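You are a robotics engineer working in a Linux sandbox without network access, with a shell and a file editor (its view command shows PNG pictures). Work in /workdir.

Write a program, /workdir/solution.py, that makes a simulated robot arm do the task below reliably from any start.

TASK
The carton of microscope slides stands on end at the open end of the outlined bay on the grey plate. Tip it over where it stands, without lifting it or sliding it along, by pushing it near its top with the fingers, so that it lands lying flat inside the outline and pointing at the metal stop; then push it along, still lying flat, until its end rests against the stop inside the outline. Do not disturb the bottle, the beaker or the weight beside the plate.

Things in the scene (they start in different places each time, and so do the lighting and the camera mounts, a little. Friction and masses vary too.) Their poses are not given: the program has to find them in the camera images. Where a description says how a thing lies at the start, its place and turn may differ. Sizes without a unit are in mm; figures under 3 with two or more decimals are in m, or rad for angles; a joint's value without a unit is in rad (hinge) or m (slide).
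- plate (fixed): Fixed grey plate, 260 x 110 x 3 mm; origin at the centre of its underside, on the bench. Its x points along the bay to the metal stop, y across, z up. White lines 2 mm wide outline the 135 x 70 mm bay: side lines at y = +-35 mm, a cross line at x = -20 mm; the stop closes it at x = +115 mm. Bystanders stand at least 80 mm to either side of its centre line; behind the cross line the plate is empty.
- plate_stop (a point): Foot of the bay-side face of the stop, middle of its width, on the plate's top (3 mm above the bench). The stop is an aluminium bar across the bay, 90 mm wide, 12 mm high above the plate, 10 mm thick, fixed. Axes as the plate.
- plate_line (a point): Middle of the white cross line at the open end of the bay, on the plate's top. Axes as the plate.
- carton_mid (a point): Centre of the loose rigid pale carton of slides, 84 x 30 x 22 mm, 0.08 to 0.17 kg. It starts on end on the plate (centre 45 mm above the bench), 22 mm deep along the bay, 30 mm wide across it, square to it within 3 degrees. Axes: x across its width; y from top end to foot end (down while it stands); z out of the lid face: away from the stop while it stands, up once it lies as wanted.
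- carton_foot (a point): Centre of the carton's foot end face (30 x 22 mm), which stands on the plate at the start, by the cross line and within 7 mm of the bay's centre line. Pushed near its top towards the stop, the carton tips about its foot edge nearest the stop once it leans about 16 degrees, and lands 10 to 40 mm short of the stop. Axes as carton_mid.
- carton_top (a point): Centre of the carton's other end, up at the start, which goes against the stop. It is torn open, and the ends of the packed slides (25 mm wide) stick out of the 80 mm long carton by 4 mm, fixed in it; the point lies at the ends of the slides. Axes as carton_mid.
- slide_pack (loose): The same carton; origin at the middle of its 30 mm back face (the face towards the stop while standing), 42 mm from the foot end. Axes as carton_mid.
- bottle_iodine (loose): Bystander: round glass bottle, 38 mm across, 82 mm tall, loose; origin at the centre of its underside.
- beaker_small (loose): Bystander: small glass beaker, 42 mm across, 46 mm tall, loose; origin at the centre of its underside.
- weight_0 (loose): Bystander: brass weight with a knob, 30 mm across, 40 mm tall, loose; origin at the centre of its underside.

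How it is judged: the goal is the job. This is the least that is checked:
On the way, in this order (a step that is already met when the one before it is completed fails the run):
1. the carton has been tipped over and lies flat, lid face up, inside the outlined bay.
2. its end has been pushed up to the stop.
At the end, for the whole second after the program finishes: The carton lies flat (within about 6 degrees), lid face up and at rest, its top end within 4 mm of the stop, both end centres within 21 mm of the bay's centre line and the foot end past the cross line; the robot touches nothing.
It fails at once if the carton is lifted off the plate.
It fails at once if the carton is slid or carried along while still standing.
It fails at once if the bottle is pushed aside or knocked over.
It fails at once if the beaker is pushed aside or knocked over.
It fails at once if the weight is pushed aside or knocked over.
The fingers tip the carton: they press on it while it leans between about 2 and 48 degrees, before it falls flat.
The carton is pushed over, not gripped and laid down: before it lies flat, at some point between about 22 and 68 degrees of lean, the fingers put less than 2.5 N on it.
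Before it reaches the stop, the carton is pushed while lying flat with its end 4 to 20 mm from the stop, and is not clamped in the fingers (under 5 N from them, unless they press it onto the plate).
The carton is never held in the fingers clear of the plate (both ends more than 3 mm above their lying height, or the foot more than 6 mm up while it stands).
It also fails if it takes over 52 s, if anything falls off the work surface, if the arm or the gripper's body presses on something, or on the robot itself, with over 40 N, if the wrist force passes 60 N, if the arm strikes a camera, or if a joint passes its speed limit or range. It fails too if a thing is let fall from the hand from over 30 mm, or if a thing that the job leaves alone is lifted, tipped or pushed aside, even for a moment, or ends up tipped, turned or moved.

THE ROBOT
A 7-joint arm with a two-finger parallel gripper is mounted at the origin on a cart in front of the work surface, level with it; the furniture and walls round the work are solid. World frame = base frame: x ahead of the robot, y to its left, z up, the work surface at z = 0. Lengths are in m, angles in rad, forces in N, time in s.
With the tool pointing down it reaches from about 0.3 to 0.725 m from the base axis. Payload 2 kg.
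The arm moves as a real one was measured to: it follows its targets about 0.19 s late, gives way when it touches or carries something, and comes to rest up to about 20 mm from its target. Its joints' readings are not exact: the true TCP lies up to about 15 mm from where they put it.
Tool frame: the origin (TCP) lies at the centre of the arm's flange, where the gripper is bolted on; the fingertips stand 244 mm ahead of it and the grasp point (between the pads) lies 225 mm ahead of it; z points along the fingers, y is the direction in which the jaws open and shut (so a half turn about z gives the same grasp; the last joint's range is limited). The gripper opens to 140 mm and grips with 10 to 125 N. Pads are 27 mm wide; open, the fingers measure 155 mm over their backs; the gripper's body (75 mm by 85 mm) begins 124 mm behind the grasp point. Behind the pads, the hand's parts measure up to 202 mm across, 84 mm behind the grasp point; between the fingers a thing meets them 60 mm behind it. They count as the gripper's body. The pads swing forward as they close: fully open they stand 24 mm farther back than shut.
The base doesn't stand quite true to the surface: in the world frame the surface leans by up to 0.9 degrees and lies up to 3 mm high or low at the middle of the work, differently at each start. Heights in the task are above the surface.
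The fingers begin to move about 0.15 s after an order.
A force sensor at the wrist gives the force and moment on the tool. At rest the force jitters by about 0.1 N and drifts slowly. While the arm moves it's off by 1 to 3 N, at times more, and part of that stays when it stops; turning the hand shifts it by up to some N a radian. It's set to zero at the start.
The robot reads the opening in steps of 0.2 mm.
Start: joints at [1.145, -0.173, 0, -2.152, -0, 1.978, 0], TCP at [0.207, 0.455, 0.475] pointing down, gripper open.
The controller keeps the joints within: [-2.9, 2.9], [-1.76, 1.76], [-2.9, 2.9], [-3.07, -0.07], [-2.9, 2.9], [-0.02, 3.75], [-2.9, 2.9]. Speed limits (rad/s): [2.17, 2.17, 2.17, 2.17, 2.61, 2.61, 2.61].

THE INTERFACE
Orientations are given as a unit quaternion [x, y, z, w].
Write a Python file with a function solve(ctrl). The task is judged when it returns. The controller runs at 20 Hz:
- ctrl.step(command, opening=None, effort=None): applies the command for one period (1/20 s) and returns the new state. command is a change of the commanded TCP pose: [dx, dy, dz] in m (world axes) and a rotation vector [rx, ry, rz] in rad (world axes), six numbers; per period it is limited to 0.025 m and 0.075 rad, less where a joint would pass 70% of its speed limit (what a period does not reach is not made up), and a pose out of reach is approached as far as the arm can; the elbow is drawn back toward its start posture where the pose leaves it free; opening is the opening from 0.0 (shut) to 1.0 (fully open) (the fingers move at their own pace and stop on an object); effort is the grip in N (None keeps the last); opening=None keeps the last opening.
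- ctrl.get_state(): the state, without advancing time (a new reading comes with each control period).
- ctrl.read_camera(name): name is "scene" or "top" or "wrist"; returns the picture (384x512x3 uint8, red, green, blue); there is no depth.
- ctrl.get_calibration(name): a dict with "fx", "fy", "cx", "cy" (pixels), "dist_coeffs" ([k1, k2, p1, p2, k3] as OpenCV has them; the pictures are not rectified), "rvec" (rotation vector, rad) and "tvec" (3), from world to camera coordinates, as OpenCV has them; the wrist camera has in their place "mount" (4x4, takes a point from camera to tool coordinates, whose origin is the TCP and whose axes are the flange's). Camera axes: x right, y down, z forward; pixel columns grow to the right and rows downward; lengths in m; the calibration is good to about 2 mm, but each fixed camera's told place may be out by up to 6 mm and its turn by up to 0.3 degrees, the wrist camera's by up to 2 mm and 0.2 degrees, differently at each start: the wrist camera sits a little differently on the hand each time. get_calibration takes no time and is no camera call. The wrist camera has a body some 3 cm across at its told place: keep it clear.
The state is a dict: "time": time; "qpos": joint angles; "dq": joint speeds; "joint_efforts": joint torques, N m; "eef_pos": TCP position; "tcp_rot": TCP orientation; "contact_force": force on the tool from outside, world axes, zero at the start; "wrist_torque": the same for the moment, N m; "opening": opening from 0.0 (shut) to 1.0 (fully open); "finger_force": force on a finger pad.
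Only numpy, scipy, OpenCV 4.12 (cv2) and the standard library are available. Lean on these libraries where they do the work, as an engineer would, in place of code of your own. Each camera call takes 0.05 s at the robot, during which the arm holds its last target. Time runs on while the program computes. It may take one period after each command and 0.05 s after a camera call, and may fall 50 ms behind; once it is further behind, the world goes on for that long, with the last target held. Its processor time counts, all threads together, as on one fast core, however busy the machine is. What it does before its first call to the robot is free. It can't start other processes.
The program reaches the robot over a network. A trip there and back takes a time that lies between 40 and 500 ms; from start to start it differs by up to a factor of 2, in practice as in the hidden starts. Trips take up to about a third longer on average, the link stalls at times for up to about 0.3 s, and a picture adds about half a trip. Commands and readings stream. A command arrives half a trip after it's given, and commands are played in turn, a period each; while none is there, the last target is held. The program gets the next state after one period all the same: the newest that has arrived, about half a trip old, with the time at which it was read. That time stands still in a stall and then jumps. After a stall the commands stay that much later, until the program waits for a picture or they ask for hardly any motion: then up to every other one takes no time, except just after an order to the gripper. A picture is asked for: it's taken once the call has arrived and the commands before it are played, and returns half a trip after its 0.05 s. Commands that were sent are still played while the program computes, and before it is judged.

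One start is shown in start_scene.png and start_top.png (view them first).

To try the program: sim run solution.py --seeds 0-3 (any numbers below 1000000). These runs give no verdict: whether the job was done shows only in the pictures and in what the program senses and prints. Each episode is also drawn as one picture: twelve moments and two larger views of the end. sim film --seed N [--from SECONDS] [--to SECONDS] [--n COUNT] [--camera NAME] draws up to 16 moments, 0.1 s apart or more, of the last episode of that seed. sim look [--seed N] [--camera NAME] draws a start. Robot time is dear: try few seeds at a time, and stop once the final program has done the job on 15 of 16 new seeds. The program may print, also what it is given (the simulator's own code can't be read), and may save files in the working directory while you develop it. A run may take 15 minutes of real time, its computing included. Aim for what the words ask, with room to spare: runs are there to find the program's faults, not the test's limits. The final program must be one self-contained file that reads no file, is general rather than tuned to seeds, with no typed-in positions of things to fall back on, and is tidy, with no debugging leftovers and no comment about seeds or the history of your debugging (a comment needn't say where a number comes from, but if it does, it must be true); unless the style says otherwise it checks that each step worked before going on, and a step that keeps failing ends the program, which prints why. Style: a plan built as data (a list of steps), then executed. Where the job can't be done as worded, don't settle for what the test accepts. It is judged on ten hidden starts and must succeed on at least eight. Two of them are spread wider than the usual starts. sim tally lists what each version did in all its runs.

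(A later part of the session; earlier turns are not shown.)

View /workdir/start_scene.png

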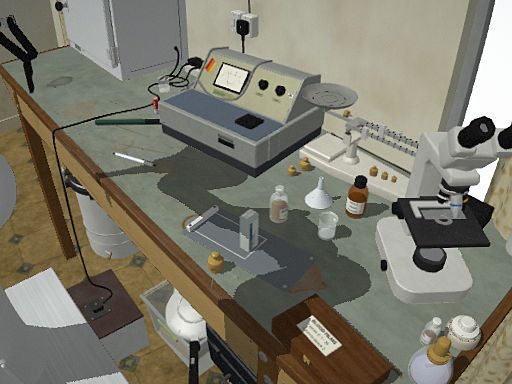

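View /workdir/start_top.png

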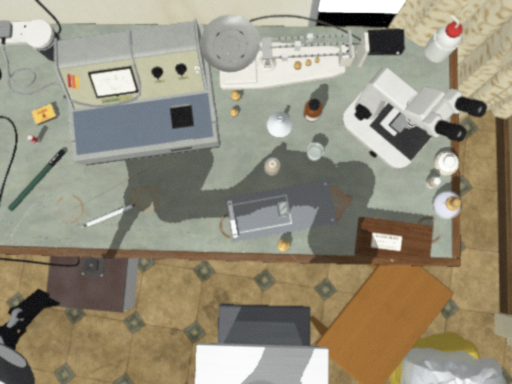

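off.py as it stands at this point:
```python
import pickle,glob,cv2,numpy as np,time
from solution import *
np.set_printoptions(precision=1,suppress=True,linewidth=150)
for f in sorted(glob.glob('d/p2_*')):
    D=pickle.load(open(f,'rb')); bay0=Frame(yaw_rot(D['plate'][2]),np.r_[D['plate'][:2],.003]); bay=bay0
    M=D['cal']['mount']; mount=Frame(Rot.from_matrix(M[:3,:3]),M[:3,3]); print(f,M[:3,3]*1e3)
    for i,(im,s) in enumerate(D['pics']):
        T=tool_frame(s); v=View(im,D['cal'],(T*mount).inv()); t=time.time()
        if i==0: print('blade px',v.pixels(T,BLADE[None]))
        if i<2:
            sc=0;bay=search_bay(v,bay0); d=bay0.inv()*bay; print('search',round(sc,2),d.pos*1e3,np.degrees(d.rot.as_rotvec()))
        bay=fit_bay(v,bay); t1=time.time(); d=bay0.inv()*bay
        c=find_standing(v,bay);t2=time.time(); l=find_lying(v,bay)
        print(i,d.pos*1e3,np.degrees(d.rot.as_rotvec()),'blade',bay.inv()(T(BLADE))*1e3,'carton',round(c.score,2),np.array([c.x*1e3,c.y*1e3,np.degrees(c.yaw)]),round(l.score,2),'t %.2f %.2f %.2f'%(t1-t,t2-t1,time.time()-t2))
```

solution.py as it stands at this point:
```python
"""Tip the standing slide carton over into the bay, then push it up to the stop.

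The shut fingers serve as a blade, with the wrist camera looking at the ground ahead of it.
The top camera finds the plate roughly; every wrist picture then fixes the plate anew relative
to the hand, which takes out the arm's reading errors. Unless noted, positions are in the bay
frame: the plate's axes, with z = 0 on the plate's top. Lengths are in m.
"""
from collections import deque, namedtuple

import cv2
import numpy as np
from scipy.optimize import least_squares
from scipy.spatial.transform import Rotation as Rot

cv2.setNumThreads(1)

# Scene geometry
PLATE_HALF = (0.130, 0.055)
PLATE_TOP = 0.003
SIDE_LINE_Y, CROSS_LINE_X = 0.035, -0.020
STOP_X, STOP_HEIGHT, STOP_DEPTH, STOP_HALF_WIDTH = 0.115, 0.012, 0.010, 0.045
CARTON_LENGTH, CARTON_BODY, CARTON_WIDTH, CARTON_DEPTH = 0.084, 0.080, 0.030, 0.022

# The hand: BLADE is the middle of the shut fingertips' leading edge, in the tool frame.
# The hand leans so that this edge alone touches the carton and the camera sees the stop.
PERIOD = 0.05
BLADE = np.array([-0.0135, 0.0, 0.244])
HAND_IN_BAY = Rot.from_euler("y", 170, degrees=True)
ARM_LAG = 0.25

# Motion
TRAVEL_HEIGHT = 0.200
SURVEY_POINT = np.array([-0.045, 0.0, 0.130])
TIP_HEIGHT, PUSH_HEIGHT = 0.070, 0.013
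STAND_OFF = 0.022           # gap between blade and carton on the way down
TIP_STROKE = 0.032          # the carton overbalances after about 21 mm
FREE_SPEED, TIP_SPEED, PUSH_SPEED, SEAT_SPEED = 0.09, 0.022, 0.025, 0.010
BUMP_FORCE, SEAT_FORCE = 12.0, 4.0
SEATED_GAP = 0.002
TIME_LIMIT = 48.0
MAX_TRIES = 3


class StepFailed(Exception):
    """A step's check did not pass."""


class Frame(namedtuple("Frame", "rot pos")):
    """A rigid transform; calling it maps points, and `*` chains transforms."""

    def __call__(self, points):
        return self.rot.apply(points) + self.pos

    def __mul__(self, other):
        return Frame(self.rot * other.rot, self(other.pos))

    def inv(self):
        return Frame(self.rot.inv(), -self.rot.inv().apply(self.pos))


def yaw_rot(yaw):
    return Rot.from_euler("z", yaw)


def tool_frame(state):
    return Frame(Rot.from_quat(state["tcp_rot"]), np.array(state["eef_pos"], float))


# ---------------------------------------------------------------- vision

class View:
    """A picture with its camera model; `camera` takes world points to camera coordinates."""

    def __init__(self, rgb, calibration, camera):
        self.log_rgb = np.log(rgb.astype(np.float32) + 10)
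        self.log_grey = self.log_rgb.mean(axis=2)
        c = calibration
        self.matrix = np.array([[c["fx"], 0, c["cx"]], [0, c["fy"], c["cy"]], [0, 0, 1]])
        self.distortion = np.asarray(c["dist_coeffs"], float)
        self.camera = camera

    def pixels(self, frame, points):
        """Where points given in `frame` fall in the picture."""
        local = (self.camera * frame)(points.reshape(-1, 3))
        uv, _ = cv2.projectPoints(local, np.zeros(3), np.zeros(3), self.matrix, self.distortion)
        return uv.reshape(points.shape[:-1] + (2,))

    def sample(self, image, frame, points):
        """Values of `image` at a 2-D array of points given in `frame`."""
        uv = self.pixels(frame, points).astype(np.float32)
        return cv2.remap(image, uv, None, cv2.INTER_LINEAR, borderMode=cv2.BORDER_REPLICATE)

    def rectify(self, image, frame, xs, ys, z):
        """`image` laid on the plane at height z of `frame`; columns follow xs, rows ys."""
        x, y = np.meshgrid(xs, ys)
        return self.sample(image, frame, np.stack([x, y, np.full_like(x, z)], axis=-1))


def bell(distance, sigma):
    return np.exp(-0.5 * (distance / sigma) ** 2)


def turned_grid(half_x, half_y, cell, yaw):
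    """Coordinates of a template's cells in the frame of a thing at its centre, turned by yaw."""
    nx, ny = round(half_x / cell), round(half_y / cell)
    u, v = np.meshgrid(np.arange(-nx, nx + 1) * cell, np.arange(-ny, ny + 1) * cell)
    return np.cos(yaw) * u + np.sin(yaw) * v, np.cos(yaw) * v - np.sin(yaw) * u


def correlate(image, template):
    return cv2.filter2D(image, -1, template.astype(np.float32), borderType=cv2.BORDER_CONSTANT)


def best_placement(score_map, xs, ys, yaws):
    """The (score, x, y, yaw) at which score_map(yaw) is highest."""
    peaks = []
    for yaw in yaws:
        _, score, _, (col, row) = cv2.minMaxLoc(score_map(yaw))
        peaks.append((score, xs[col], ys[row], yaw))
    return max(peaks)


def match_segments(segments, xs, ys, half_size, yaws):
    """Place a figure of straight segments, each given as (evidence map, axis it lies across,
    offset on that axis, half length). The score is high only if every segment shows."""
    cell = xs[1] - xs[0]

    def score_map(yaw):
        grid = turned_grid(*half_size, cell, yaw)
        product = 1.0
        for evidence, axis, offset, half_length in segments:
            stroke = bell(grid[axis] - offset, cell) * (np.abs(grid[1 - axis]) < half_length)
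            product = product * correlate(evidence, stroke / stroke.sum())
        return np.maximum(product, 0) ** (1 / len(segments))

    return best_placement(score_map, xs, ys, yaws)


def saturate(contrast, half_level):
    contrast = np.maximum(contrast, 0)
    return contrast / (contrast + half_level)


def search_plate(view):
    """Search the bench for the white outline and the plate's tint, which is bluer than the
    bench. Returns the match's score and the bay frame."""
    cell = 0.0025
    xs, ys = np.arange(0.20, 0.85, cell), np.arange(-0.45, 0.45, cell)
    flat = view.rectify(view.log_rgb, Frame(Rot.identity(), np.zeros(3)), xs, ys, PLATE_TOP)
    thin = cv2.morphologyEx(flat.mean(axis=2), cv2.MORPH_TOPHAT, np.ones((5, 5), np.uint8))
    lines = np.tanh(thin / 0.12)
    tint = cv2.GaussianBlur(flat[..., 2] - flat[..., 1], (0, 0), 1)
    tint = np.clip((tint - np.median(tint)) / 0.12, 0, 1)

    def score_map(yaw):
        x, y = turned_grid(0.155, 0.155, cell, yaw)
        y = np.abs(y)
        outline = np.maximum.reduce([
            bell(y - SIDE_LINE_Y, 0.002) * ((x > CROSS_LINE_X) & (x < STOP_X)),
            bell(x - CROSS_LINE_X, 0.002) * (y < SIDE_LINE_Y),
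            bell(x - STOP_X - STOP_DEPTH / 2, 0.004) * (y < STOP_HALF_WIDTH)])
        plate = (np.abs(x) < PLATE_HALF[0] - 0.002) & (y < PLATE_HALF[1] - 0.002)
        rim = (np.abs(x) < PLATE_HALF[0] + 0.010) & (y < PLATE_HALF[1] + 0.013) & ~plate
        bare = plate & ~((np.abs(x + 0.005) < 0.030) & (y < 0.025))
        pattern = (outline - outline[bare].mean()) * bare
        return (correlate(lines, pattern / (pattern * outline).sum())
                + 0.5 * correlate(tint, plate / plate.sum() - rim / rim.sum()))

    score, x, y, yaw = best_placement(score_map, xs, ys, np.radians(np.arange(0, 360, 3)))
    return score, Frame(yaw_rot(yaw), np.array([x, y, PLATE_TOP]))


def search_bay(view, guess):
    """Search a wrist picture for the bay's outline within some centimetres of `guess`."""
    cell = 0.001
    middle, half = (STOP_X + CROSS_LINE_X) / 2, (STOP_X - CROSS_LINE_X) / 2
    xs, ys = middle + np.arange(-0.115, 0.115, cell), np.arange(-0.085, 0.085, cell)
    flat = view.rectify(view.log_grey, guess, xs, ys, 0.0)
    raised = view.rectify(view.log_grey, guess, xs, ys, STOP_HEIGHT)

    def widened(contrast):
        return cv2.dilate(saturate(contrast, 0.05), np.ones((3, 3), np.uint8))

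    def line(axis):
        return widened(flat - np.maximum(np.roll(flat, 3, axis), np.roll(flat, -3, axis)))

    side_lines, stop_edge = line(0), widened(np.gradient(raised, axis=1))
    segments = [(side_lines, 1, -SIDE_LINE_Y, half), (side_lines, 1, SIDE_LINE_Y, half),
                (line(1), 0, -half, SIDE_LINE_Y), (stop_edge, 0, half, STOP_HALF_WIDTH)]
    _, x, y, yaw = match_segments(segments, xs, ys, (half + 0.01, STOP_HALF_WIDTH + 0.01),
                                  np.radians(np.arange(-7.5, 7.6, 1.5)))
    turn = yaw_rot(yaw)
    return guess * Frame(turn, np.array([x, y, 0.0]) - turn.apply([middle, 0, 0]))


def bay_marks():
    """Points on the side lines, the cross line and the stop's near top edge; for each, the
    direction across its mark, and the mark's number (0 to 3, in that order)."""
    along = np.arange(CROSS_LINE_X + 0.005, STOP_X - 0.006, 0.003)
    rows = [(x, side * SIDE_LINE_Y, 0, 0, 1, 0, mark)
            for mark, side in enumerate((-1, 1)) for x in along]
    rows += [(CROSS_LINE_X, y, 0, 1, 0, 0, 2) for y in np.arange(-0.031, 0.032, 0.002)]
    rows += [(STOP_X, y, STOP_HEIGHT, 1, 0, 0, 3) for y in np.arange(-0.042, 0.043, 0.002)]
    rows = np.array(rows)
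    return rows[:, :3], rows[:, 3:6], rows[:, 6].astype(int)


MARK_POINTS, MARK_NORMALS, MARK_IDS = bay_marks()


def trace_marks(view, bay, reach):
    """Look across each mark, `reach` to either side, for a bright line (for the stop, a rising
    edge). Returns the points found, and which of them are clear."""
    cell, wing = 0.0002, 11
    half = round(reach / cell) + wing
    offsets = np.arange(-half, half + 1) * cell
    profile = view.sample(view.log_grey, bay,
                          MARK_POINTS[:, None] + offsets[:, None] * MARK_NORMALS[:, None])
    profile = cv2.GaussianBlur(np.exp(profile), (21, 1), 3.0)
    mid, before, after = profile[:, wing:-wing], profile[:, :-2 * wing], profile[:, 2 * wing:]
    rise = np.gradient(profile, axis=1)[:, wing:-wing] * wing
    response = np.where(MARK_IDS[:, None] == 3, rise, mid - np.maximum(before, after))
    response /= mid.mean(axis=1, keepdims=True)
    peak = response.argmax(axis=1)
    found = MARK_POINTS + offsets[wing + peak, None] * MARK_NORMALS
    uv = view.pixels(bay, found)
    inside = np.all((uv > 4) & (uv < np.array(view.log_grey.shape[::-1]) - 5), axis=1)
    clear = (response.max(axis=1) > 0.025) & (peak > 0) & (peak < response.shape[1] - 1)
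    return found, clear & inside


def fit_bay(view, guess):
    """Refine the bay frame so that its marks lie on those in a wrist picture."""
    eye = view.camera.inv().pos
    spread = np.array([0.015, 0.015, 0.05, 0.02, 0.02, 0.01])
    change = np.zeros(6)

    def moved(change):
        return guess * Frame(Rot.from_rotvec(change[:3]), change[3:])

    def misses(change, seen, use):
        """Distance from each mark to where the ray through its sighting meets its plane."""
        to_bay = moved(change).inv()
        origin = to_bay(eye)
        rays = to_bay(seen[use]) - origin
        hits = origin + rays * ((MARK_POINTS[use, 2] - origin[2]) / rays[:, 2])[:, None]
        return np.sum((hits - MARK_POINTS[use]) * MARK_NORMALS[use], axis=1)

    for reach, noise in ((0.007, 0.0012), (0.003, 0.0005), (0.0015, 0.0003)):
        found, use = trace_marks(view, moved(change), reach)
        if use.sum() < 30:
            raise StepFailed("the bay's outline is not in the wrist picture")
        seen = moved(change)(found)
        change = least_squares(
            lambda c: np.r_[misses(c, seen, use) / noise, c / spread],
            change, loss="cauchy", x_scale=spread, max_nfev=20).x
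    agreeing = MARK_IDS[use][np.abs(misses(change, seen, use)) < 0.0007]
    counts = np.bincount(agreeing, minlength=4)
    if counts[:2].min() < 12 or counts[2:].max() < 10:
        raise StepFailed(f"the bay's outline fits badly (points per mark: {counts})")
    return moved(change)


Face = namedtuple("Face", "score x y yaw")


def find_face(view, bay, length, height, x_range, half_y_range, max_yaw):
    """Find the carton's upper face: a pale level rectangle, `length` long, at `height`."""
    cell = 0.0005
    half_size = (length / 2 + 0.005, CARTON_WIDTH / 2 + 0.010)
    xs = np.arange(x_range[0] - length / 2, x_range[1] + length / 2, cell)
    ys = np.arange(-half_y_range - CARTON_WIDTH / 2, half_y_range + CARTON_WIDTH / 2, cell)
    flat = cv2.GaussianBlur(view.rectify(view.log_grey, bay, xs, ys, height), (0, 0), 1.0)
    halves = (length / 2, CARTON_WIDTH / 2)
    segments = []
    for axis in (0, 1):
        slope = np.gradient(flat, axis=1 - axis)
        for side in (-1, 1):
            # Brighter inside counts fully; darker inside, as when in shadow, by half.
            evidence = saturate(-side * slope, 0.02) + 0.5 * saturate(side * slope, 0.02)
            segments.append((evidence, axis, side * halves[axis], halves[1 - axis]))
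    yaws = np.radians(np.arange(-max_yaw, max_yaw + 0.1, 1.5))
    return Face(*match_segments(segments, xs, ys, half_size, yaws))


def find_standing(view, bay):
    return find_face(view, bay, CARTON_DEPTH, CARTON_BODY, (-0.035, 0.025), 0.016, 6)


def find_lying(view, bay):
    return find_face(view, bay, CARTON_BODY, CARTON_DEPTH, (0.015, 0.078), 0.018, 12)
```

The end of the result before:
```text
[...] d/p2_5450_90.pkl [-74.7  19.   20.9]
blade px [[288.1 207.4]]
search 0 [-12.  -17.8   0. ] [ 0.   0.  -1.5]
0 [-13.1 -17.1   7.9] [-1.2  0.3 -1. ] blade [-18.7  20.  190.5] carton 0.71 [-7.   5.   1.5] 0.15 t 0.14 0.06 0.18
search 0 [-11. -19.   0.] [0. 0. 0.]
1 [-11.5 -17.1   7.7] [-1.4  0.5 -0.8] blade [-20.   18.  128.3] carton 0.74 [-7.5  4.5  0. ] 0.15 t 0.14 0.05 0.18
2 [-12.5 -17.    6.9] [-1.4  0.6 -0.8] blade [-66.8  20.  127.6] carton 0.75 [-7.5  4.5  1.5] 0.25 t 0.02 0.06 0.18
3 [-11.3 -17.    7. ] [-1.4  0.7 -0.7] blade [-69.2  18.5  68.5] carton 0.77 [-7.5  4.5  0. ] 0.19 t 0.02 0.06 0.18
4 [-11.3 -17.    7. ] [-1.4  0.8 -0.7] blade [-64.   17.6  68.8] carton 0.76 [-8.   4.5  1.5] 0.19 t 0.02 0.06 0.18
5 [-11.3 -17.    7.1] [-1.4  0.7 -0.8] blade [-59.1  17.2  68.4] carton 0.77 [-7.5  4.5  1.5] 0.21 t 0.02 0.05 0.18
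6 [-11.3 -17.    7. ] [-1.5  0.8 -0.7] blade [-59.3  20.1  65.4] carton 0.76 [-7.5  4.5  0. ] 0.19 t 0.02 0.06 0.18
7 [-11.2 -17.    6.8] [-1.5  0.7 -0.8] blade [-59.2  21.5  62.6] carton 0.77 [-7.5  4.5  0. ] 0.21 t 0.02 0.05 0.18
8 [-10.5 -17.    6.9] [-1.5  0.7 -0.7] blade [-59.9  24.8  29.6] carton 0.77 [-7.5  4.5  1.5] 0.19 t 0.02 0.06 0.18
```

```bash
cd /workdir; python3 - <<'E'
s=open('solution.py').read()
a=s.index('# The hand: BLADE'); b=s.index('class Frame')
s=s[:a]+'''# The hand: BLADE is the middle of the fingertips' leading edge, in the tool frame. The hand
# leans by 10 degrees, so that this edge alone touches the carton and the camera sees the stop.
BLADE = np.array([-0.0135, 0.0, 0.244])
HAND_IN_BAY = Rot.from_euler("y", 170, degrees=True)
BLADE_OPENING = 0.05        # a slightly wider blade keeps the carton straight
LAST_JOINT_LIMIT = 2.8

# Motion
PERIOD = 0.05
TRIM_GAIN, TRIM_LIMIT = 1.3, 0.025
TRAVEL_SPEED, TURN_SPEED, FREE_SPEED = 0.20, 0.8, 0.07
TIP_SPEED, PUSH_SPEED, SEAT_SPEED = 0.020, 0.022, 0.008
SURVEY_POINT = (-0.045, 0.0, 0.190)
TIP_HEIGHT, PUSH_HEIGHT, CLEAR_HEIGHT = 0.070, 0.012, 0.115
STAND_OFF = 0.022           # between blade and carton before a push
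TIP_STROKE = 0.030          # the carton overbalances after about 21 mm

# Checks
BUMP_FORCE, SEAT_FORCE = 12.0, 3.5
AIM_TOLERANCE = 0.003
SEATED_GAP = 0.002
MIN_PLATE_SCORE, MIN_FACE_SCORE = 0.55, 0.33
MAX_TRIES, TIME_LIMIT = 3, 47.0


class StepFailed(Exception):
    """A step's check did not pass; `resume` may name the step from which to try again."""

    def __init__(self, reason, resume=None):
        super().__init__(reason)
        self.resume = resume


'''+s[b:]
s=s.replace("spread = np.array([0.015, 0.015,","spread = np.array([0.025, 0.025,")
s=s.replace("product = product * correlate(evidence, stroke / stroke.sum())\n        return np.maximum(product, 0) **","product = product * np.maximum(correlate(evidence, stroke / stroke.sum()), 0.03)\n        return product **")
s=s.replace("The shut fingers serve","The nearly shut fingers serve")
s+='''

# ---------------------------------------------------------------- arm

class Arm:
    """Moves the blade along straight lines, in the world frame as the arm reads it.

    The joints stick, so the blade strays from its command; an integral term, the trim, takes
    that out. Under way only the error across the line is used, which no delay affects.
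    """

    def __init__(self, ctrl):
        self.ctrl = ctrl
        self.state = ctrl.get_state()
        self.command = tool_frame(self.state)
        self.goal = self.command(BLADE)
        self.trim = np.zeros(3)
        self.forces = deque([self.state["contact_force"]], maxlen=3)
        self.track = deque([self.goal], maxlen=5)

    @property
    def blade(self):
        return tool_frame(self.state)(BLADE)

    @property
    def force(self):
        return np.mean(self.forces, axis=0)

    def is_still(self):
        return (len(self.track) == self.track.maxlen
                and np.linalg.norm(self.track[-1] - self.track[0]) < 0.0008)

    def step(self, goal, rot=None, error=0.0):
        """Command one period, with `error` fed to the trim."""
        rot = self.command.rot if rot is None else rot
        self.trim = np.clip(self.trim + TRIM_GAIN * PERIOD * error, -TRIM_LIMIT, TRIM_LIMIT)
        target = Frame(rot, goal + self.trim - rot.apply(BLADE))
        change = np.r_[target.pos - self.command.pos, (rot * self.command.rot.inv()).as_rotvec()]
        read_before = self.state["time"]
        self.state = self.ctrl.step(change, opening=BLADE_OPENING, effort=20.0)
        self.command, self.goal = target, goal
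        if self.state["time"] > read_before:
            self.forces.append(self.state["contact_force"])
            self.track.append(self.blade)

    def error_across(self, start, direction):
        error = start - self.blade
        return error - direction * (error @ direction)

    def check_no_bump(self, free_force):
        excess = np.linalg.norm(self.force - free_force)
        if excess > BUMP_FORCE:
            raise StepFailed(f"the hand met something with {excess:.0f} N")

    def turn_to(self, rot, goal):
        """The rotation vector to `rot`, the long way round if the last joint requires it."""
        turn = (rot * self.command.rot.inv()).as_rotvec()
        swing = np.arctan2(goal[1], goal[0]) - np.arctan2(self.goal[1], self.goal[0])
        angle = np.linalg.norm(turn)
        if angle > 1 and abs(self.state["qpos"][6] + swing - turn[2]) > LAST_JOINT_LIMIT:
            turn *= 1 - 2 * np.pi / angle
        return turn

    def move(self, goal, rot, speed, tolerance=None, guarded=True):
        """Move to `goal` and come to rest; with a tolerance, trim until within it."""
        start, start_rot, free_force = self.goal, self.command.rot, self.force
        turn = self.turn_to(rot, goal)
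        distance = np.linalg.norm(goal - start)
        direction = (goal - start) / max(distance, 1e-9)
        count = int(max(distance / speed, np.linalg.norm(turn) / TURN_SPEED, 0.3) / PERIOD)
        for u in np.linspace(0, 1, count + 1)[1:]:
            share = u * u * (3 - 2 * u)
            error = self.error_across(start, direction) if speed <= FREE_SPEED else 0.0
            self.step(start + share * (goal - start), Rot.from_rotvec(share * turn) * start_rot,
                      error)
            if guarded:
                self.check_no_bump(free_force)
        arrived = False
        for waited in range(int(2.5 / PERIOD)):
            error = goal - self.blade
            distance_left = np.linalg.norm(error)
            arrived |= waited >= 5 and self.is_still() and abs(error @ direction) < 0.02
            if arrived and (tolerance is None or distance_left < tolerance):
                break
            self.step(goal, error=error if arrived else 0.0)
            if guarded:
                self.check_no_bump(free_force)
        if np.linalg.norm(goal - self.blade) > 0.03:
            raise StepFailed("the arm did not reach its goal")

    def advance(self, direction, speed, is_done, limit):
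        """Go on along `direction` until is_done(); False if `limit` is used up first."""
        start, free_force = self.goal, self.force
        for travelled in np.arange(speed * PERIOD, limit, speed * PERIOD):
            if is_done():
                return True
            self.step(start + travelled * direction, error=self.error_across(start, direction))
            self.check_no_bump(free_force)
        return is_done()

    def wrist_view(self):
        """A wrist picture, taken once the arm is at rest."""
        for _ in range(int(1.0 / PERIOD)):
            if self.is_still():
                break
            self.step(self.goal)
        rgb = self.ctrl.read_camera("wrist")
        self.state = self.ctrl.get_state()
        calibration = self.ctrl.get_calibration("wrist")
        mount = np.asarray(calibration["mount"])
        on_tool = Frame(Rot.from_matrix(mount[:3, :3]), mount[:3, 3])
        return View(rgb, calibration, (tool_frame(self.state) * on_tool).inv())


# ---------------------------------------------------------------- steps

class Job:
    """What is known of the scene, and the steps of the plan."""

    def __init__(self, ctrl):
        self.ctrl = ctrl
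        self.arm = Arm(ctrl)
        self.bay = None         # bay frame, in the world as the arm reads it
        self.carton = None      # the carton's upper face as last seen
        self.rear_x = None      # the face of the carton that is to be pushed
        self.tries = 0          # earlier failures of the current step

    @property
    def blade(self):
        return self.bay.inv()(self.arm.blade)

    @property
    def forward(self):
        return self.bay.rot.apply([1.0, 0.0, 0.0])

    def go(self, point, speed=FREE_SPEED, **options):
        self.arm.move(self.bay(np.array(point)), self.bay.rot * HAND_IN_BAY, speed, **options)

    def look(self):
        view = self.arm.wrist_view()
        self.bay = fit_bay(view, self.bay)
        return view

    def note_standing(self, view):
        face = find_standing(view, self.bay)
        if face.score < MIN_FACE_SCORE:
            raise StepFailed(f"no standing carton is seen (score {face.score:.2f})")
        self.carton, self.rear_x = face, face.x - CARTON_DEPTH / 2

    def note_lying(self, view):
        face = find_lying(view, self.bay)
        if face.score < MIN_FACE_SCORE:
            raise StepFailed(f"no carton is seen lying in the bay (score {face.score:.2f})")
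        self.carton, self.rear_x = face, face.x - CARTON_BODY / 2

    def find_plate(self):
        calibration = self.ctrl.get_calibration("top")
        camera = Frame(Rot.from_rotvec(np.ravel(calibration["rvec"])),
                       np.ravel(calibration["tvec"]))
        score, bay = search_plate(View(self.ctrl.read_camera("top"), calibration, camera))
        if score < MIN_PLATE_SCORE:
            raise StepFailed(f"the top camera does not show the plate (score {score:.2f})")
        self.bay = bay

    def survey(self):
        """Fix the bay and the standing carton from above; a retry looks from a bit aside."""
        self.go(np.add(SURVEY_POINT, np.multiply(self.tries, (0, 0.012, -0.015))),
                TRAVEL_SPEED, guarded=False)
        if abs(self.arm.state["opening"] - BLADE_OPENING) > 0.03:
            raise StepFailed("the fingers did not close")
        view = self.arm.wrist_view()
        self.bay = fit_bay(view, search_bay(view, self.bay))
        self.note_standing(view)

    def get_behind(self, height, pass_height):
        """Come down behind the carton, where the plate is empty."""
        x, y = self.rear_x - STAND_OFF, self.carton.y
        self.go((x, y, pass_height))
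        self.go((x, y, height), tolerance=AIM_TOLERANCE)

    def aim(self, height, note_carton):
        """Look again from close by, and line the blade up with the carton's middle."""
        expected = self.carton
        note_carton(self, self.look())
        if np.hypot(self.carton.x - expected.x, self.carton.y - expected.y) > 0.005:
            raise StepFailed("the carton is not where it was last seen")
        self.go((self.rear_x - 0.7 * STAND_OFF, self.carton.y, height), tolerance=AIM_TOLERANCE)
        miss = np.linalg.norm(self.blade[1:] - (self.carton.y, height))
        if miss > 1.5 * AIM_TOLERANCE:
            raise StepFailed(f"the blade is {miss * 1000:.0f} mm off its line")

    def push_to(self, x, speed):
        if not self.arm.advance(self.forward, speed, lambda: self.blade[0] >= x,
                                x - self.blade[0] + 0.03):
            raise StepFailed("the blade did not get to the end of its stroke")

    def tip(self):
        self.push_to(self.rear_x + TIP_STROKE, TIP_SPEED)

    def check_fallen(self):
        self.go((self.rear_x - 0.010, self.carton.y, CLEAR_HEIGHT + 0.02 * self.tries))
        view = self.look()
        if find_standing(view, self.bay).score > max(find_lying(view, self.bay).score,
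                                                     MIN_FACE_SCORE):
            raise StepFailed("the carton is still standing", resume="survey")
        self.note_lying(view)

    def push_to_stop(self):
        """Push briskly most of the way, then creep on until the stop is felt."""
        seat_x = STOP_X - CARTON_LENGTH
        self.push_to(seat_x - 0.014, PUSH_SPEED)
        sliding = deque([self.arm.force @ self.forward], maxlen=10)

        def is_seated():
            force, x = self.arm.force @ self.forward, self.blade[0]
            if x < seat_x - 0.004:
                sliding.append(force)
                return False
            return np.median(sliding) - force > SEAT_FORCE or x > seat_x + 0.006

        if not self.arm.advance(self.forward, SEAT_SPEED, is_seated, 0.035):
            raise StepFailed("the stop was not felt")

    def back_off(self):
        """Let go of the carton backwards before rising, so as not to drag its foot up."""
        x, y, z = self.blade
        self.go((x - STAND_OFF, y, z + 0.006), guarded=False)
        self.go((x - STAND_OFF - 0.010, y, max(z, 0.6 * CLEAR_HEIGHT)), guarded=False)

    def check_seated(self):
        self.note_lying(self.look())
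        gap = STOP_X - self.rear_x - CARTON_LENGTH
        if gap > SEATED_GAP:
            raise StepFailed(f"the carton is {gap * 1000:.1f} mm short of the stop",
                             resume="get behind the foot")
        aside = abs(self.carton.y) + abs(np.sin(self.carton.yaw)) * CARTON_LENGTH / 2
        if aside > SIDE_LINE_Y - CARTON_WIDTH / 2:
            raise StepFailed(f"an end of the carton is {aside * 1000:.0f} mm off the middle")
        print(f"carton seated: gap {gap * 1000:.1f} mm, ends within {aside * 1000:.1f} mm "
              "of the centre line")


# ---------------------------------------------------------------- plan

# `retry` names the step from which to go on after a failure; by default the step itself.
Step = namedtuple("Step", "name action arguments retry", defaults=((), None))

PLAN = [
    Step("find the plate", Job.find_plate),
    Step("survey", Job.survey),
    Step("get behind the top", Job.get_behind, (TIP_HEIGHT, CLEAR_HEIGHT), retry="survey"),
    Step("aim at the top", Job.aim, (TIP_HEIGHT, Job.note_standing), retry="survey"),
    Step("tip", Job.tip, retry="check the fall"),
    Step("check the fall", Job.check_fallen),
    Step("get behind the foot", Job.get_behind, (PUSH_HEIGHT, 0.045), retry="check the fall"),
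    Step("aim at the foot", Job.aim, (PUSH_HEIGHT, Job.note_lying), retry="check the fall"),
    Step("push to the stop", Job.push_to_stop, retry="back off"),
    Step("back off", Job.back_off),
    Step("check the seat", Job.check_seated),
]


def execute(job, plan):
    """Run the plan's steps in turn. Returns None, or the reason for giving up."""
    names = [step.name for step in plan]
    failures = dict.fromkeys(names, 0)
    index = 0
    while index < len(plan):
        step = plan[index]
        if job.arm.state["time"] > TIME_LIMIT:
            return f"out of time before '{step.name}'"
        job.tries = failures[step.name]
        try:
            step.action(job, *step.arguments)
            index += 1
        except StepFailed as failure:
            print(f"'{step.name}' failed: {failure}")
            failures[step.name] += 1
            if failures[step.name] >= MAX_TRIES:
                return f"'{step.name}' failed {MAX_TRIES} times, last because {failure}"
            index = names.index(failure.resume or step.retry or step.name)
    return None


def solve(ctrl):
    reason = execute(Job(ctrl), PLAN)
    print(f"gave up: {reason}" if reason else "done")
'''
open('solution.py','w').write(s)
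E
cat > dev.py <<'E'
import sys,pickle,numpy as np
S={}
exec(compile(open('/workdir/solution.py').read(),'solution','exec'),S)
def solve(ctrl):
    np.set_printoptions(precision=1,suppress=True,linewidth=170)
    job=S['Job'](ctrl); log=[]; pics=[]; cur=['']
    arm=job.arm; st=arm.step; wv=arm.wrist_view
    def step(*a,**k):
        st(*a,**k); log.append((cur[0],arm.state,arm.goal,arm.trim,job.bay.rot.as_quat(),job.bay.pos))
    arm.step=step
    def view():
        v=wv(); pics.append((cur[0],np.round(np.exp(v.log_rgb)-10).astype('u1'),arm.state,job.bay.rot.as_quat(),job.bay.pos)); return v
    arm.wrist_view=view
    def wrap(s):
        def f(j,*a):
            cur[0]=s.name
            try: s.action(j,*a)
            finally:
                c=j.carton
                if j.bay is not None: print('%5.1f %-20s'%(arm.state['time'],s.name),'blade',j.blade*1e3,'trim',j.bay.rot.inv().apply(arm.trim)*1e3,'' if c is None else 'carton %.2f %.1f %.1f %.1f'%(c.score,c.x*1e3,c.y*1e3,np.degrees(c.yaw)))
        return s._replace(action=f)
    print(S['execute'](job,[wrap(s) for s in S['PLAN']]))
    b=log[0]; name='r_%d_%d_%d'%(b[5][0]*1e3,b[5][1]*1e3,np.degrees(S['Rot'].from_quat(b[4]).as_rotvec()[2])); print(name)
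    pickle.dump(dict(log=log,pics=pics,cal=ctrl.get_calibration('wrist')),open(f'/workdir/d/{name}.pkl','wb'))
E
python3 off.py | cut -c1-130 | head -14; sim run dev.py --seeds 113
```

```text
d/p2_4875_99.pkl [-74.7  19.   20.9]
blade px [[288.1 207.4]]
search 0 [-13.   -1.8   0. ] [ 0.   0.  -1.5]
0 [-13.6  -0.7   8.4] [-1.   1.  -2.1] blade [-18.3   5.7 190.4] carton 0.48 [-5.5  6.   1.5] 0.13 t 0.17 0.06 0.19
search 0 [-12.   -1.8   0. ] [ 0.   0.  -1.5]
1 [-12.1  -0.6   8.7] [-1.5  1.5 -1.9] blade [-20.4   1.3 127.4] carton 0.58 [-5.5  5.5 -1.5] 0.16 t 0.16 0.06 0.18
2 [-13.   -0.4   8.3] [-1.4  0.8 -1.9] blade [-66.7   2.3 125.3] carton 0.58 [-4.  5.  0.] 0.14 t 0.02 0.06 0.18
3 [-11.6  -0.4   8.2] [-1.4  0.9 -1.8] blade [-68.1   0.9  67.3] carton 0.58 [-4.   5.  -1.5] 0.16 t 0.02 0.06 0.18
4 [-11.6  -0.4   8.3] [-1.4  1.  -1.7] blade [-63.8   0.1  67. ] carton 0.55 [-4.5  5.   0. ] 0.15 t 0.02 0.06 0.17
5 [-11.5  -0.4   8. ] [-1.4  0.6 -1.7] blade [-58.8  -0.2  66.7] carton 0.54 [-3.5  5.  -1.5] 0.14 t 0.02 0.06 0.18
6 [-11.5  -0.4   8. ] [-1.3  0.4 -1.7] blade [-59.    3.2  64.1] carton 0.55 [-3.5  5.5 -1.5] 0.15 t 0.02 0.05 0.16
7 [-11.5  -0.4   8.1] [-1.1  0.7 -1.7] blade [-59.    4.7  60.7] carton 0.56 [-4.   5.5 -1.5] 0.16 t 0.02 0.05 0.16
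8 [-10.7  -0.4   8. ] [-1.1  0.7 -1.6] blade [-58.4   7.6  28.7] carton 0.57 [-4.   5.5 -1.5] 0.18 t 0.02 0.05 0.16
d/p2_5074_54.pkl [-74.7  19.   20.9]
seed 113: ran (28.99 s, 2.23 s of it while the program computed)
  peaks (forces smoothed over 0.04 s; joint_speed as a share of its limit): {'wrist_N': 6.08, 'joint_speed': 0.23}
  printed:
      0.0 find the plate       blade [437.5 221.1 226.3] trim [0. 0. 0.] 
      5.4 survey               blade [-38.8   5.5 176.9] trim [0. 0. 0.] carton 0.56 -5.5 6.0 -1.5
      9.7 get behind the top   blade [-38.3   6.5  67.1] trim [ 1.9 -5.9  5.7] carton 0.56 -5.5 6.0 -1.5
     10.7 aim at the top       blade [-31.    4.2  68.8] trim [ 2.  -5.8  6.4] carton 0.61 -4.0 6.0 -1.5
     13.7 tip                  blade [15.7  7.  70.3] trim [ 2.  -1.5  5.6] carton 0.61 -4.0 6.0 -1.5
     15.8 check the fall       blade [-16.6   0.9 116.3] trim [4.6 0.  8.8] carton 0.49 48.0 5.5 0.0
     19.9 get behind the foot  blade [-13.5   7.   14.3] trim [ 1.8 -6.5  0.2] carton 0.49 48.0 5.5 0.0
     21.4 aim at the foot      blade [-8.   6.5 11.9] trim [ 1.8 -7.   0.1] carton 0.62 48.0 5.5 0.0
     25.0 push to the stop     blade [30.7  3.7 10.7] trim [ 1.8 -2.1  1. ] carton 0.62 48.0 5.5 0.0
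     27.3 back off             blade [ 3.1 -0.3 65.9] trim [0.6 0.7 2.8] carton 0.62 48.0 5.5 0.0
    carton seated: gap -0.0 mm, ends within 6.6 mm of the centre line
     27.4 check the seat       blade [ 4.4 -0.2 66.3] trim [0.6 0.7 2.8] carton 0.55 71.0 5.5 1.5
    None
    r_487_45_99
seed 113 drawn, picture: /workdir/pics/film_5_113.png
1 run
```

View /workdir/pics/film_5_113.png

```bash
cd /workdir; cat > show.py <<'E'
import sys,pickle,cv2,numpy as np
from solution import *
np.set_printoptions(precision=1,suppress=True,linewidth=150)
rows=[]
for f in sys.argv[1:]:
    D=pickle.load(open(f,'rb')); M=D['cal']['mount']; mount=Frame(Rot.from_matrix(M[:3,:3]),M[:3,3]); row=[]
    for n,im,s,q,p in D['pics'][-5:]:
        T=tool_frame(s); v=View(im,D['cal'],(T*mount).inv()); bay=Frame(Rot.from_quat(q),p)
        if n=='survey': bay=search_bay(v,bay)
        bay=fit_bay(v,bay); a=find_standing(v,bay); b=find_lying(v,bay)
        st=n in('survey','aim at the top'); c=a if st else b; L,h=(.022,.08) if st else (.08,.022)
        P=yaw_rot(c.yaw).apply([[L/2*i,.015*j,h] for i,j in((1,1),(1,-1),(-1,-1),(-1,1))])+[c.x,c.y,0]
        I=cv2.resize(im[...,::-1],None,fx=1.5,fy=1.5)
        for u in v.pixels(bay,P): cv2.circle(I,tuple(np.round(u*1.5+.25).astype(int)),2,(0,0,255),-1)
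        for u in v.pixels(bay,MARK_POINTS[::3]): cv2.circle(I,tuple(np.round(u*1.5+.25).astype(int)),1,(255,0,0),-1)
        I=I[:360,290:590].copy(); cv2.putText(I,'S%.2f L%.2f'%(a.score,b.score),(2,350),0,.5,(0,0,255),1); row.append(I)
    while len(row)<5: row.append(0*row[0])
    rows.append(np.hstack(row))
cv2.imwrite('m1.png',np.vstack(rows))
E
cat > tr.py <<'E'
import sys,pickle,numpy as np
from solution import *
np.set_printoptions(precision=1,suppress=True,linewidth=150)
D=pickle.load(open(sys.argv[1],'rb'))
for i,(n,s,g,t,q,p) in enumerate(D['log']):
    if n in sys.argv[3:] and i%int(sys.argv[2])==0:
        B=Frame(Rot.from_quat(q),p).inv(); print(n[:10],'%.2f'%s['time'],B(g)*1e3,B(tool_frame(s)(BLADE))*1e3,B.rot.apply(s['contact_force']))
E
python3 show.py d/r_487_45_99.pkl; python3 tr.py d/r_487_45_99.pkl 3 tip "get behind the foot" "push to the stop" "back off"
```

View /workdir/m1.png

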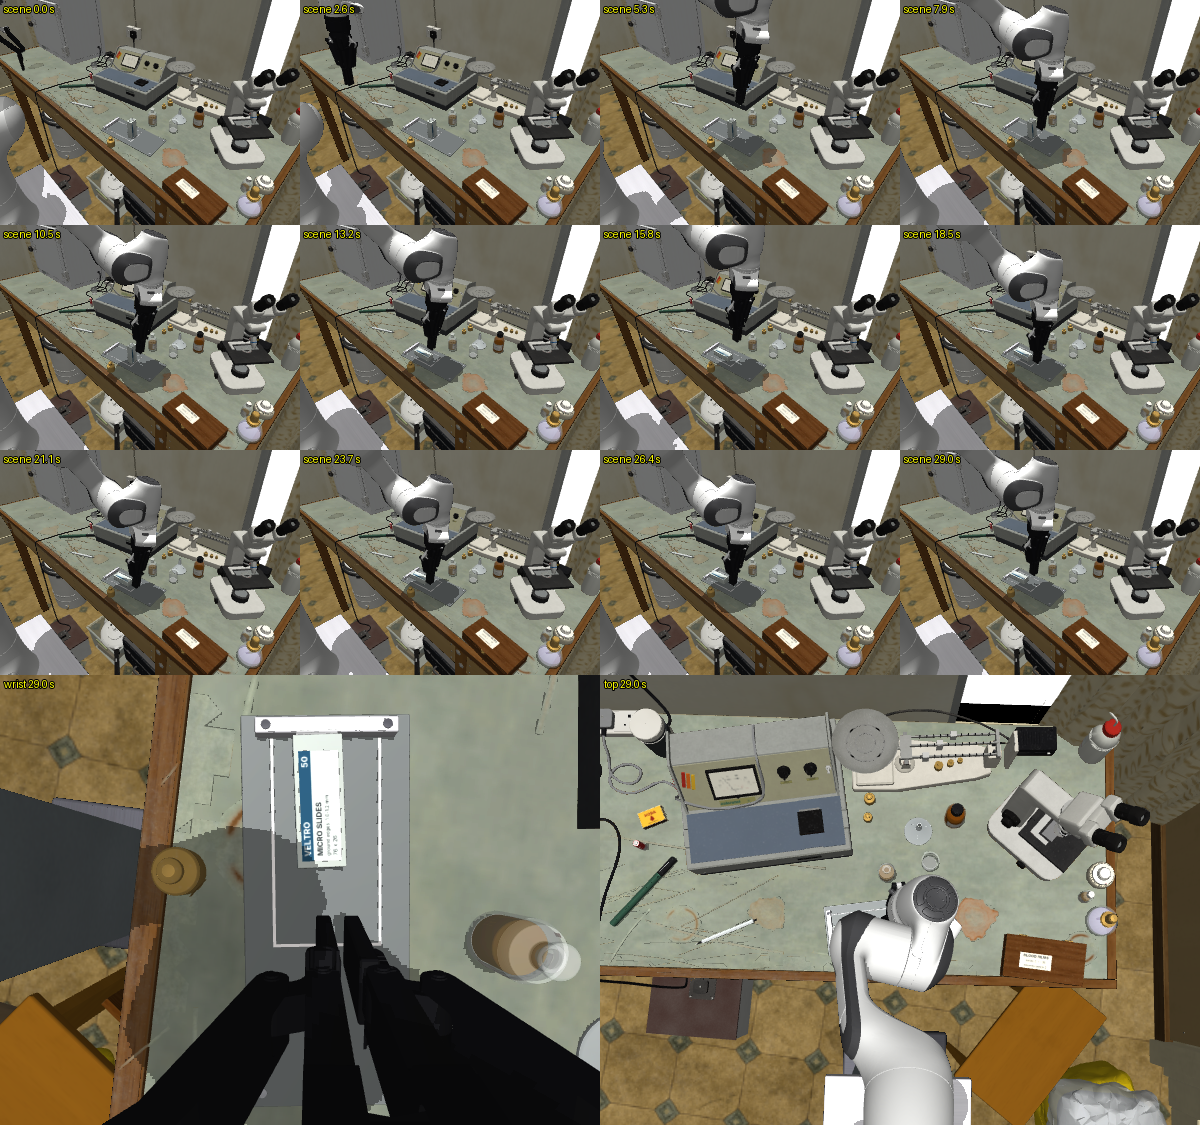

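```text
tip 10.78 [-28.4   6.   70. ] [-31.3   4.3  68.8] [-1.9  0.8 -0.1]
tip 10.93 [-25.4   6.   70. ] [-31.1   4.2  68.8] [-2.   0.9 -0.1]
tip 11.07 [-22.4   6.   70. ] [-28.9   3.9  68.9] [-1.6  0.7 -0.1]
tip 11.22 [-19.4   6.   70. ] [-25.9   3.5  69. ] [-1.5  0.9 -0.4]
tip 11.38 [-16.4   6.   70. ] [-23.1   3.   69.2] [-1.8  1.2 -0.2]
tip 11.53 [-13.4   6.   70. ] [-20.8   2.6  69.6] [-1.8  0.9 -0.1]
tip 11.68 [-10.4   6.   70. ] [-18.3   2.   70.2] [-1.8  0.9  0.2]
tip 11.83 [-7.4  6.  70. ] [-15.8   1.5  70.7] [-2.4  0.5 -0. ]
tip 11.98 [-4.4  6.  70. ] [-13.6   1.5  71.1] [-2.1  0.6  0.1]
tip 12.13 [-1.4  6.  70. ] [-11.    2.3  71.3] [-2.   1.1  0. ]
tip 12.28 [ 1.6  6.  70. ] [-8.1  3.8 71.2] [-2.2  0.7  0.2]
tip 12.43 [ 4.6  6.  70. ] [-5.3  5.3 71. ] [-2.1  1.   0.4]
tip 12.58 [ 7.6  6.  70. ] [-2.5  6.6 70.9] [-1.8  0.7  0.3]
tip 12.72 [10.6  6.  70. ] [ 0.   7.4 70.8] [-2.   0.7  0.6]
tip 12.88 [13.6  6.  70. ] [ 3.   8.  70.7] [-1.6  0.8  0.3]
tip 12.97 [16.6  6.  70. ] [ 4.9  8.1 70.6] [-1.7  0.8 -0.3]
tip 12.97 [19.6  6.  70. ] [ 4.9  8.1 70.6] [-1.7  0.8 -0.3]
tip 13.33 [22.6  6.  70. ] [10.8  7.8 70.4] [-1.5  1.  -0.1]
tip 13.47 [25.6  6.  70. ] [11.1  7.7 70.4] [-2.2  0.9 -0.1]
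tip 13.63 [28.6  6.  70. ] [13.4  7.3 70.4] [-1.7  0.9 -0.1]
get behind 16.26 [-24.6   5.2 114.8] [-16.5   1.  116.3] [-1.5  1.1 -0.3]
get behind 16.40 [-23.6   5.2 108. ] [-16.6   0.9 116.3] [-1.8  0.9 -0.3]
get behind 16.56 [-21.7   5.3  95.5] [-16.7   1.  116.3] [-1.7  0.9 -0.1]
get behind 16.70 [-19.3   5.3  80.2] [-16.6   3.5 113.9] [-2.1  0.5  1.4]
get behind 16.86 [-17.    5.4  64.8] [-16.6   8.5 102.9] [-1.7  0.7  0.9]
get behind 17.01 [-15.1   5.5  52.3] [-18.5  11.   86.5] [-1.9  1.5  0.1]
get behind 17.16 [-14.1   5.5  45.5] [-20.7  12.5  70. ] [-1.8  1.   0.1]
get behind 17.31 [-14.    5.5  45. ] [-21.3  12.5  57.7] [-1.9  1.1 -0.8]
get behind 17.46 [-14.    5.5  45. ] [-20.6  11.9  52. ] [-1.8  1.  -0.8]
get behind 17.60 [-14.    5.5  45. ] [-20.2  11.6  51.4] [-2.   1.  -0.2]
get behind 17.75 [-14.    5.5  43.9] [-20.2  11.4  51.4] [-1.8  1.  -0.2]
get behind 17.91 [-14.    5.5  31.2] [-20.   11.3  51.5] [-2.1  1.1 -0.1]
get behind 18.06 [-14.    5.5  16.2] [-19.1   9.4  49.7] [-2.1  1.2  1.3]
get behind 18.21 [-14.    5.5  12. ] [-17.7   7.8  38.9] [-1.5  1.1  0.4]
get behind 18.35 [-14.    5.5  12. ] [-16.6   8.3  25.2] [-1.6  0.6 -0.4]
get behind 18.50 [-14.    5.5  12. ] [-16.2   9.3  17.8] [-1.4  0.9 -0.2]
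get behind 18.65 [-14.    5.5  12. ] [-16.1   9.1  17.4] [-1.6  1.2  0.4]
get behind 18.81 [-14.    5.5  12. ] [-16.    8.8  17.4] [-1.6  1.  -0. ]
get behind 18.96 [-14.    5.5  12. ] [-15.8   8.7  17.4] [-1.6  1.2 -0.1]
get behind 19.11 [-14.    5.5  12. ] [-15.3   8.3  17.5] [-2.   1.1 -0.1]
get behind 19.25 [-14.    5.5  12. ] [-14.8   8.   17.6] [-1.7  1.3 -0. ]
get behind 19.41 [-14.    5.5  12. ] [-14.3   7.5  17.5] [-1.9  1.3  0.4]
get behind 19.56 [-14.    5.5  12. ] [-13.9   7.2  16.8] [-2.1  1.1  0.4]
get behind 19.71 [-14.    5.5  12. ] [-13.6   7.   15.5] [-1.8  1.2  0.1]
get behind 19.85 [-14.    5.5  12. ] [-13.5   7.   14.3] [-1.9  1.3  0.4]
push to th 21.49 [-6.3  5.5 12. ] [-8.   6.5 11.9] [-1.8  1.1 -0. ]
push to th 21.64 [-3.   5.5 12. ] [-8.   6.5 11.9] [-1.9  1.  -0. ]
push to th 21.79 [ 0.3  5.5 12. ] [-6.7  6.3 12. ] [-1.8  0.8  0.1]
push to th 21.93 [ 3.6  5.5 12. ] [-4.2  6.1 12. ] [-2.   0.9  0.2]
push to th 22.07 [ 6.9  5.5 12. ] [-1.2  5.8 12.1] [-1.7  0.8 -0.3]
push to th 22.23 [10.2  5.5 12. ] [ 1.6  5.5 12.2] [-1.6  1.  -0.2]
push to th 22.39 [13.5  5.5 12. ] [ 4.4  5.3 12.3] [-2.  1. -0.]
push to th 22.54 [16.8  5.5 12. ] [ 6.8  5.1 12.4] [-2.2  0.6 -0.2]
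push to th 22.68 [20.1  5.5 12. ] [ 9.   4.8 12.5] [-2.   0.5 -0.1]
push to th 22.84 [23.4  5.5 12. ] [12.3  4.3 12.5] [-1.9  0.6  0.2]
push to th 22.98 [26.7  5.5 12. ] [15.5  3.9 12.6] [-2.5  0.9 -0.1]
push to th 23.13 [29.3  5.5 12. ] [18.8  3.4 12.6] [-2.1  1.  -0.4]
push to th 23.28 [30.5  5.5 12. ] [22.   3.1 12.6] [-2.4  1.   0.6]
push to th 23.44 [31.7  5.5 12. ] [24.2  2.8 12.5] [-2.5  1.2  0.3]
push to th 23.58 [32.9  5.5 12. ] [25.2  3.  12.2] [-2.6  1.1  0.1]
push to th 23.73 [34.1  5.5 12. ] [26.1  3.3 11.8] [-2.5  0.7  0.2]
push to th 23.89 [35.3  5.5 12. ] [27.3  3.6 11.4] [-2.3  0.7  0. ]
push to th 24.04 [36.5  5.5 12. ] [28.6  3.8 11.1] [-2.1  1.3  0.4]
push to th 24.19 [37.7  5.5 12. ] [29.8  4.1 10.8] [-2.1  1.1  0.4]
push to th 24.33 [38.9  5.5 12. ] [30.4  4.  10.7] [-3.6  1.8  1.1]
push to th 24.48 [40.1  5.5 12. ] [30.4  4.  10.7] [-3.6  1.7  1.4]
push to th 24.64 [41.3  5.5 12. ] [30.5  4.  10.7] [-4.5  1.9  1.8]
push to th 24.79 [42.5  5.5 12. ] [30.6  3.9 10.7] [-5.3  2.   2.3]
push to th 24.94 [43.7  5.5 12. ] [30.6  3.8 10.7] [-6.1  2.1  2.5]
back off 25.09 [43.5  5.4 12.1] [30.7  3.6 10.7] [-6.7  2.   3.1]
back off 25.24 [31.9  4.9 13.6] [30.7  3.5 10.7] [-6.9  2.2  2.9]
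back off 25.38 [16.4  4.1 15.7] [30.3  3.5 10.7] [-3.3  1.1  1.2]
back off 25.53 [ 8.7  3.7 16.7] [27.2  3.5 10.6] [-1.1  0.6  0.3]
back off 25.69 [ 8.7  3.7 16.7] [17.1  3.6 10.7] [-1.9  1.2  0.6]
back off 25.84 [ 8.7  3.7 16.7] [10.7  3.4 11.2] [-2.4  1.2 -0. ]
back off 25.98 [ 8.7  3.7 16.7] [10.2  3.2 11.5] [-1.9  0.9  0.1]
back off 26.14 [ 8.2  3.7 19.2] [10.2  3.2 11.5] [-1.8  1.1 -0.1]
back off 26.28 [ 6.1  3.7 30.2] [10.2  3.1 11.6] [-1.7  1.1 -0.1]
back off 26.43 [ 3.2  3.7 45.5] [10.   1.5 14.4] [-2.   0.7 -0.7]
back off 26.58 [ 0.4  3.7 59.8] [ 9.7  0.2 24. ] [-1.3  1.1 -0.9]
back off 26.74 [-1.2  3.7 68.3] [ 7.9 -1.2 40.9] [-0.9  1.3 -0.4]
back off 26.89 [-1.3  3.7 69. ] [ 5.  -1.5 56.3] [-1.6  0.9 -0.2]
back off 27.02 [-1.3  3.7 69. ] [ 3.3 -0.9 64.2] [-2.   1.4  0.6]
back off 27.19 [-1.3  3.7 69. ] [ 3.1 -0.5 65.9] [-1.6  0.9 -0.6]
```

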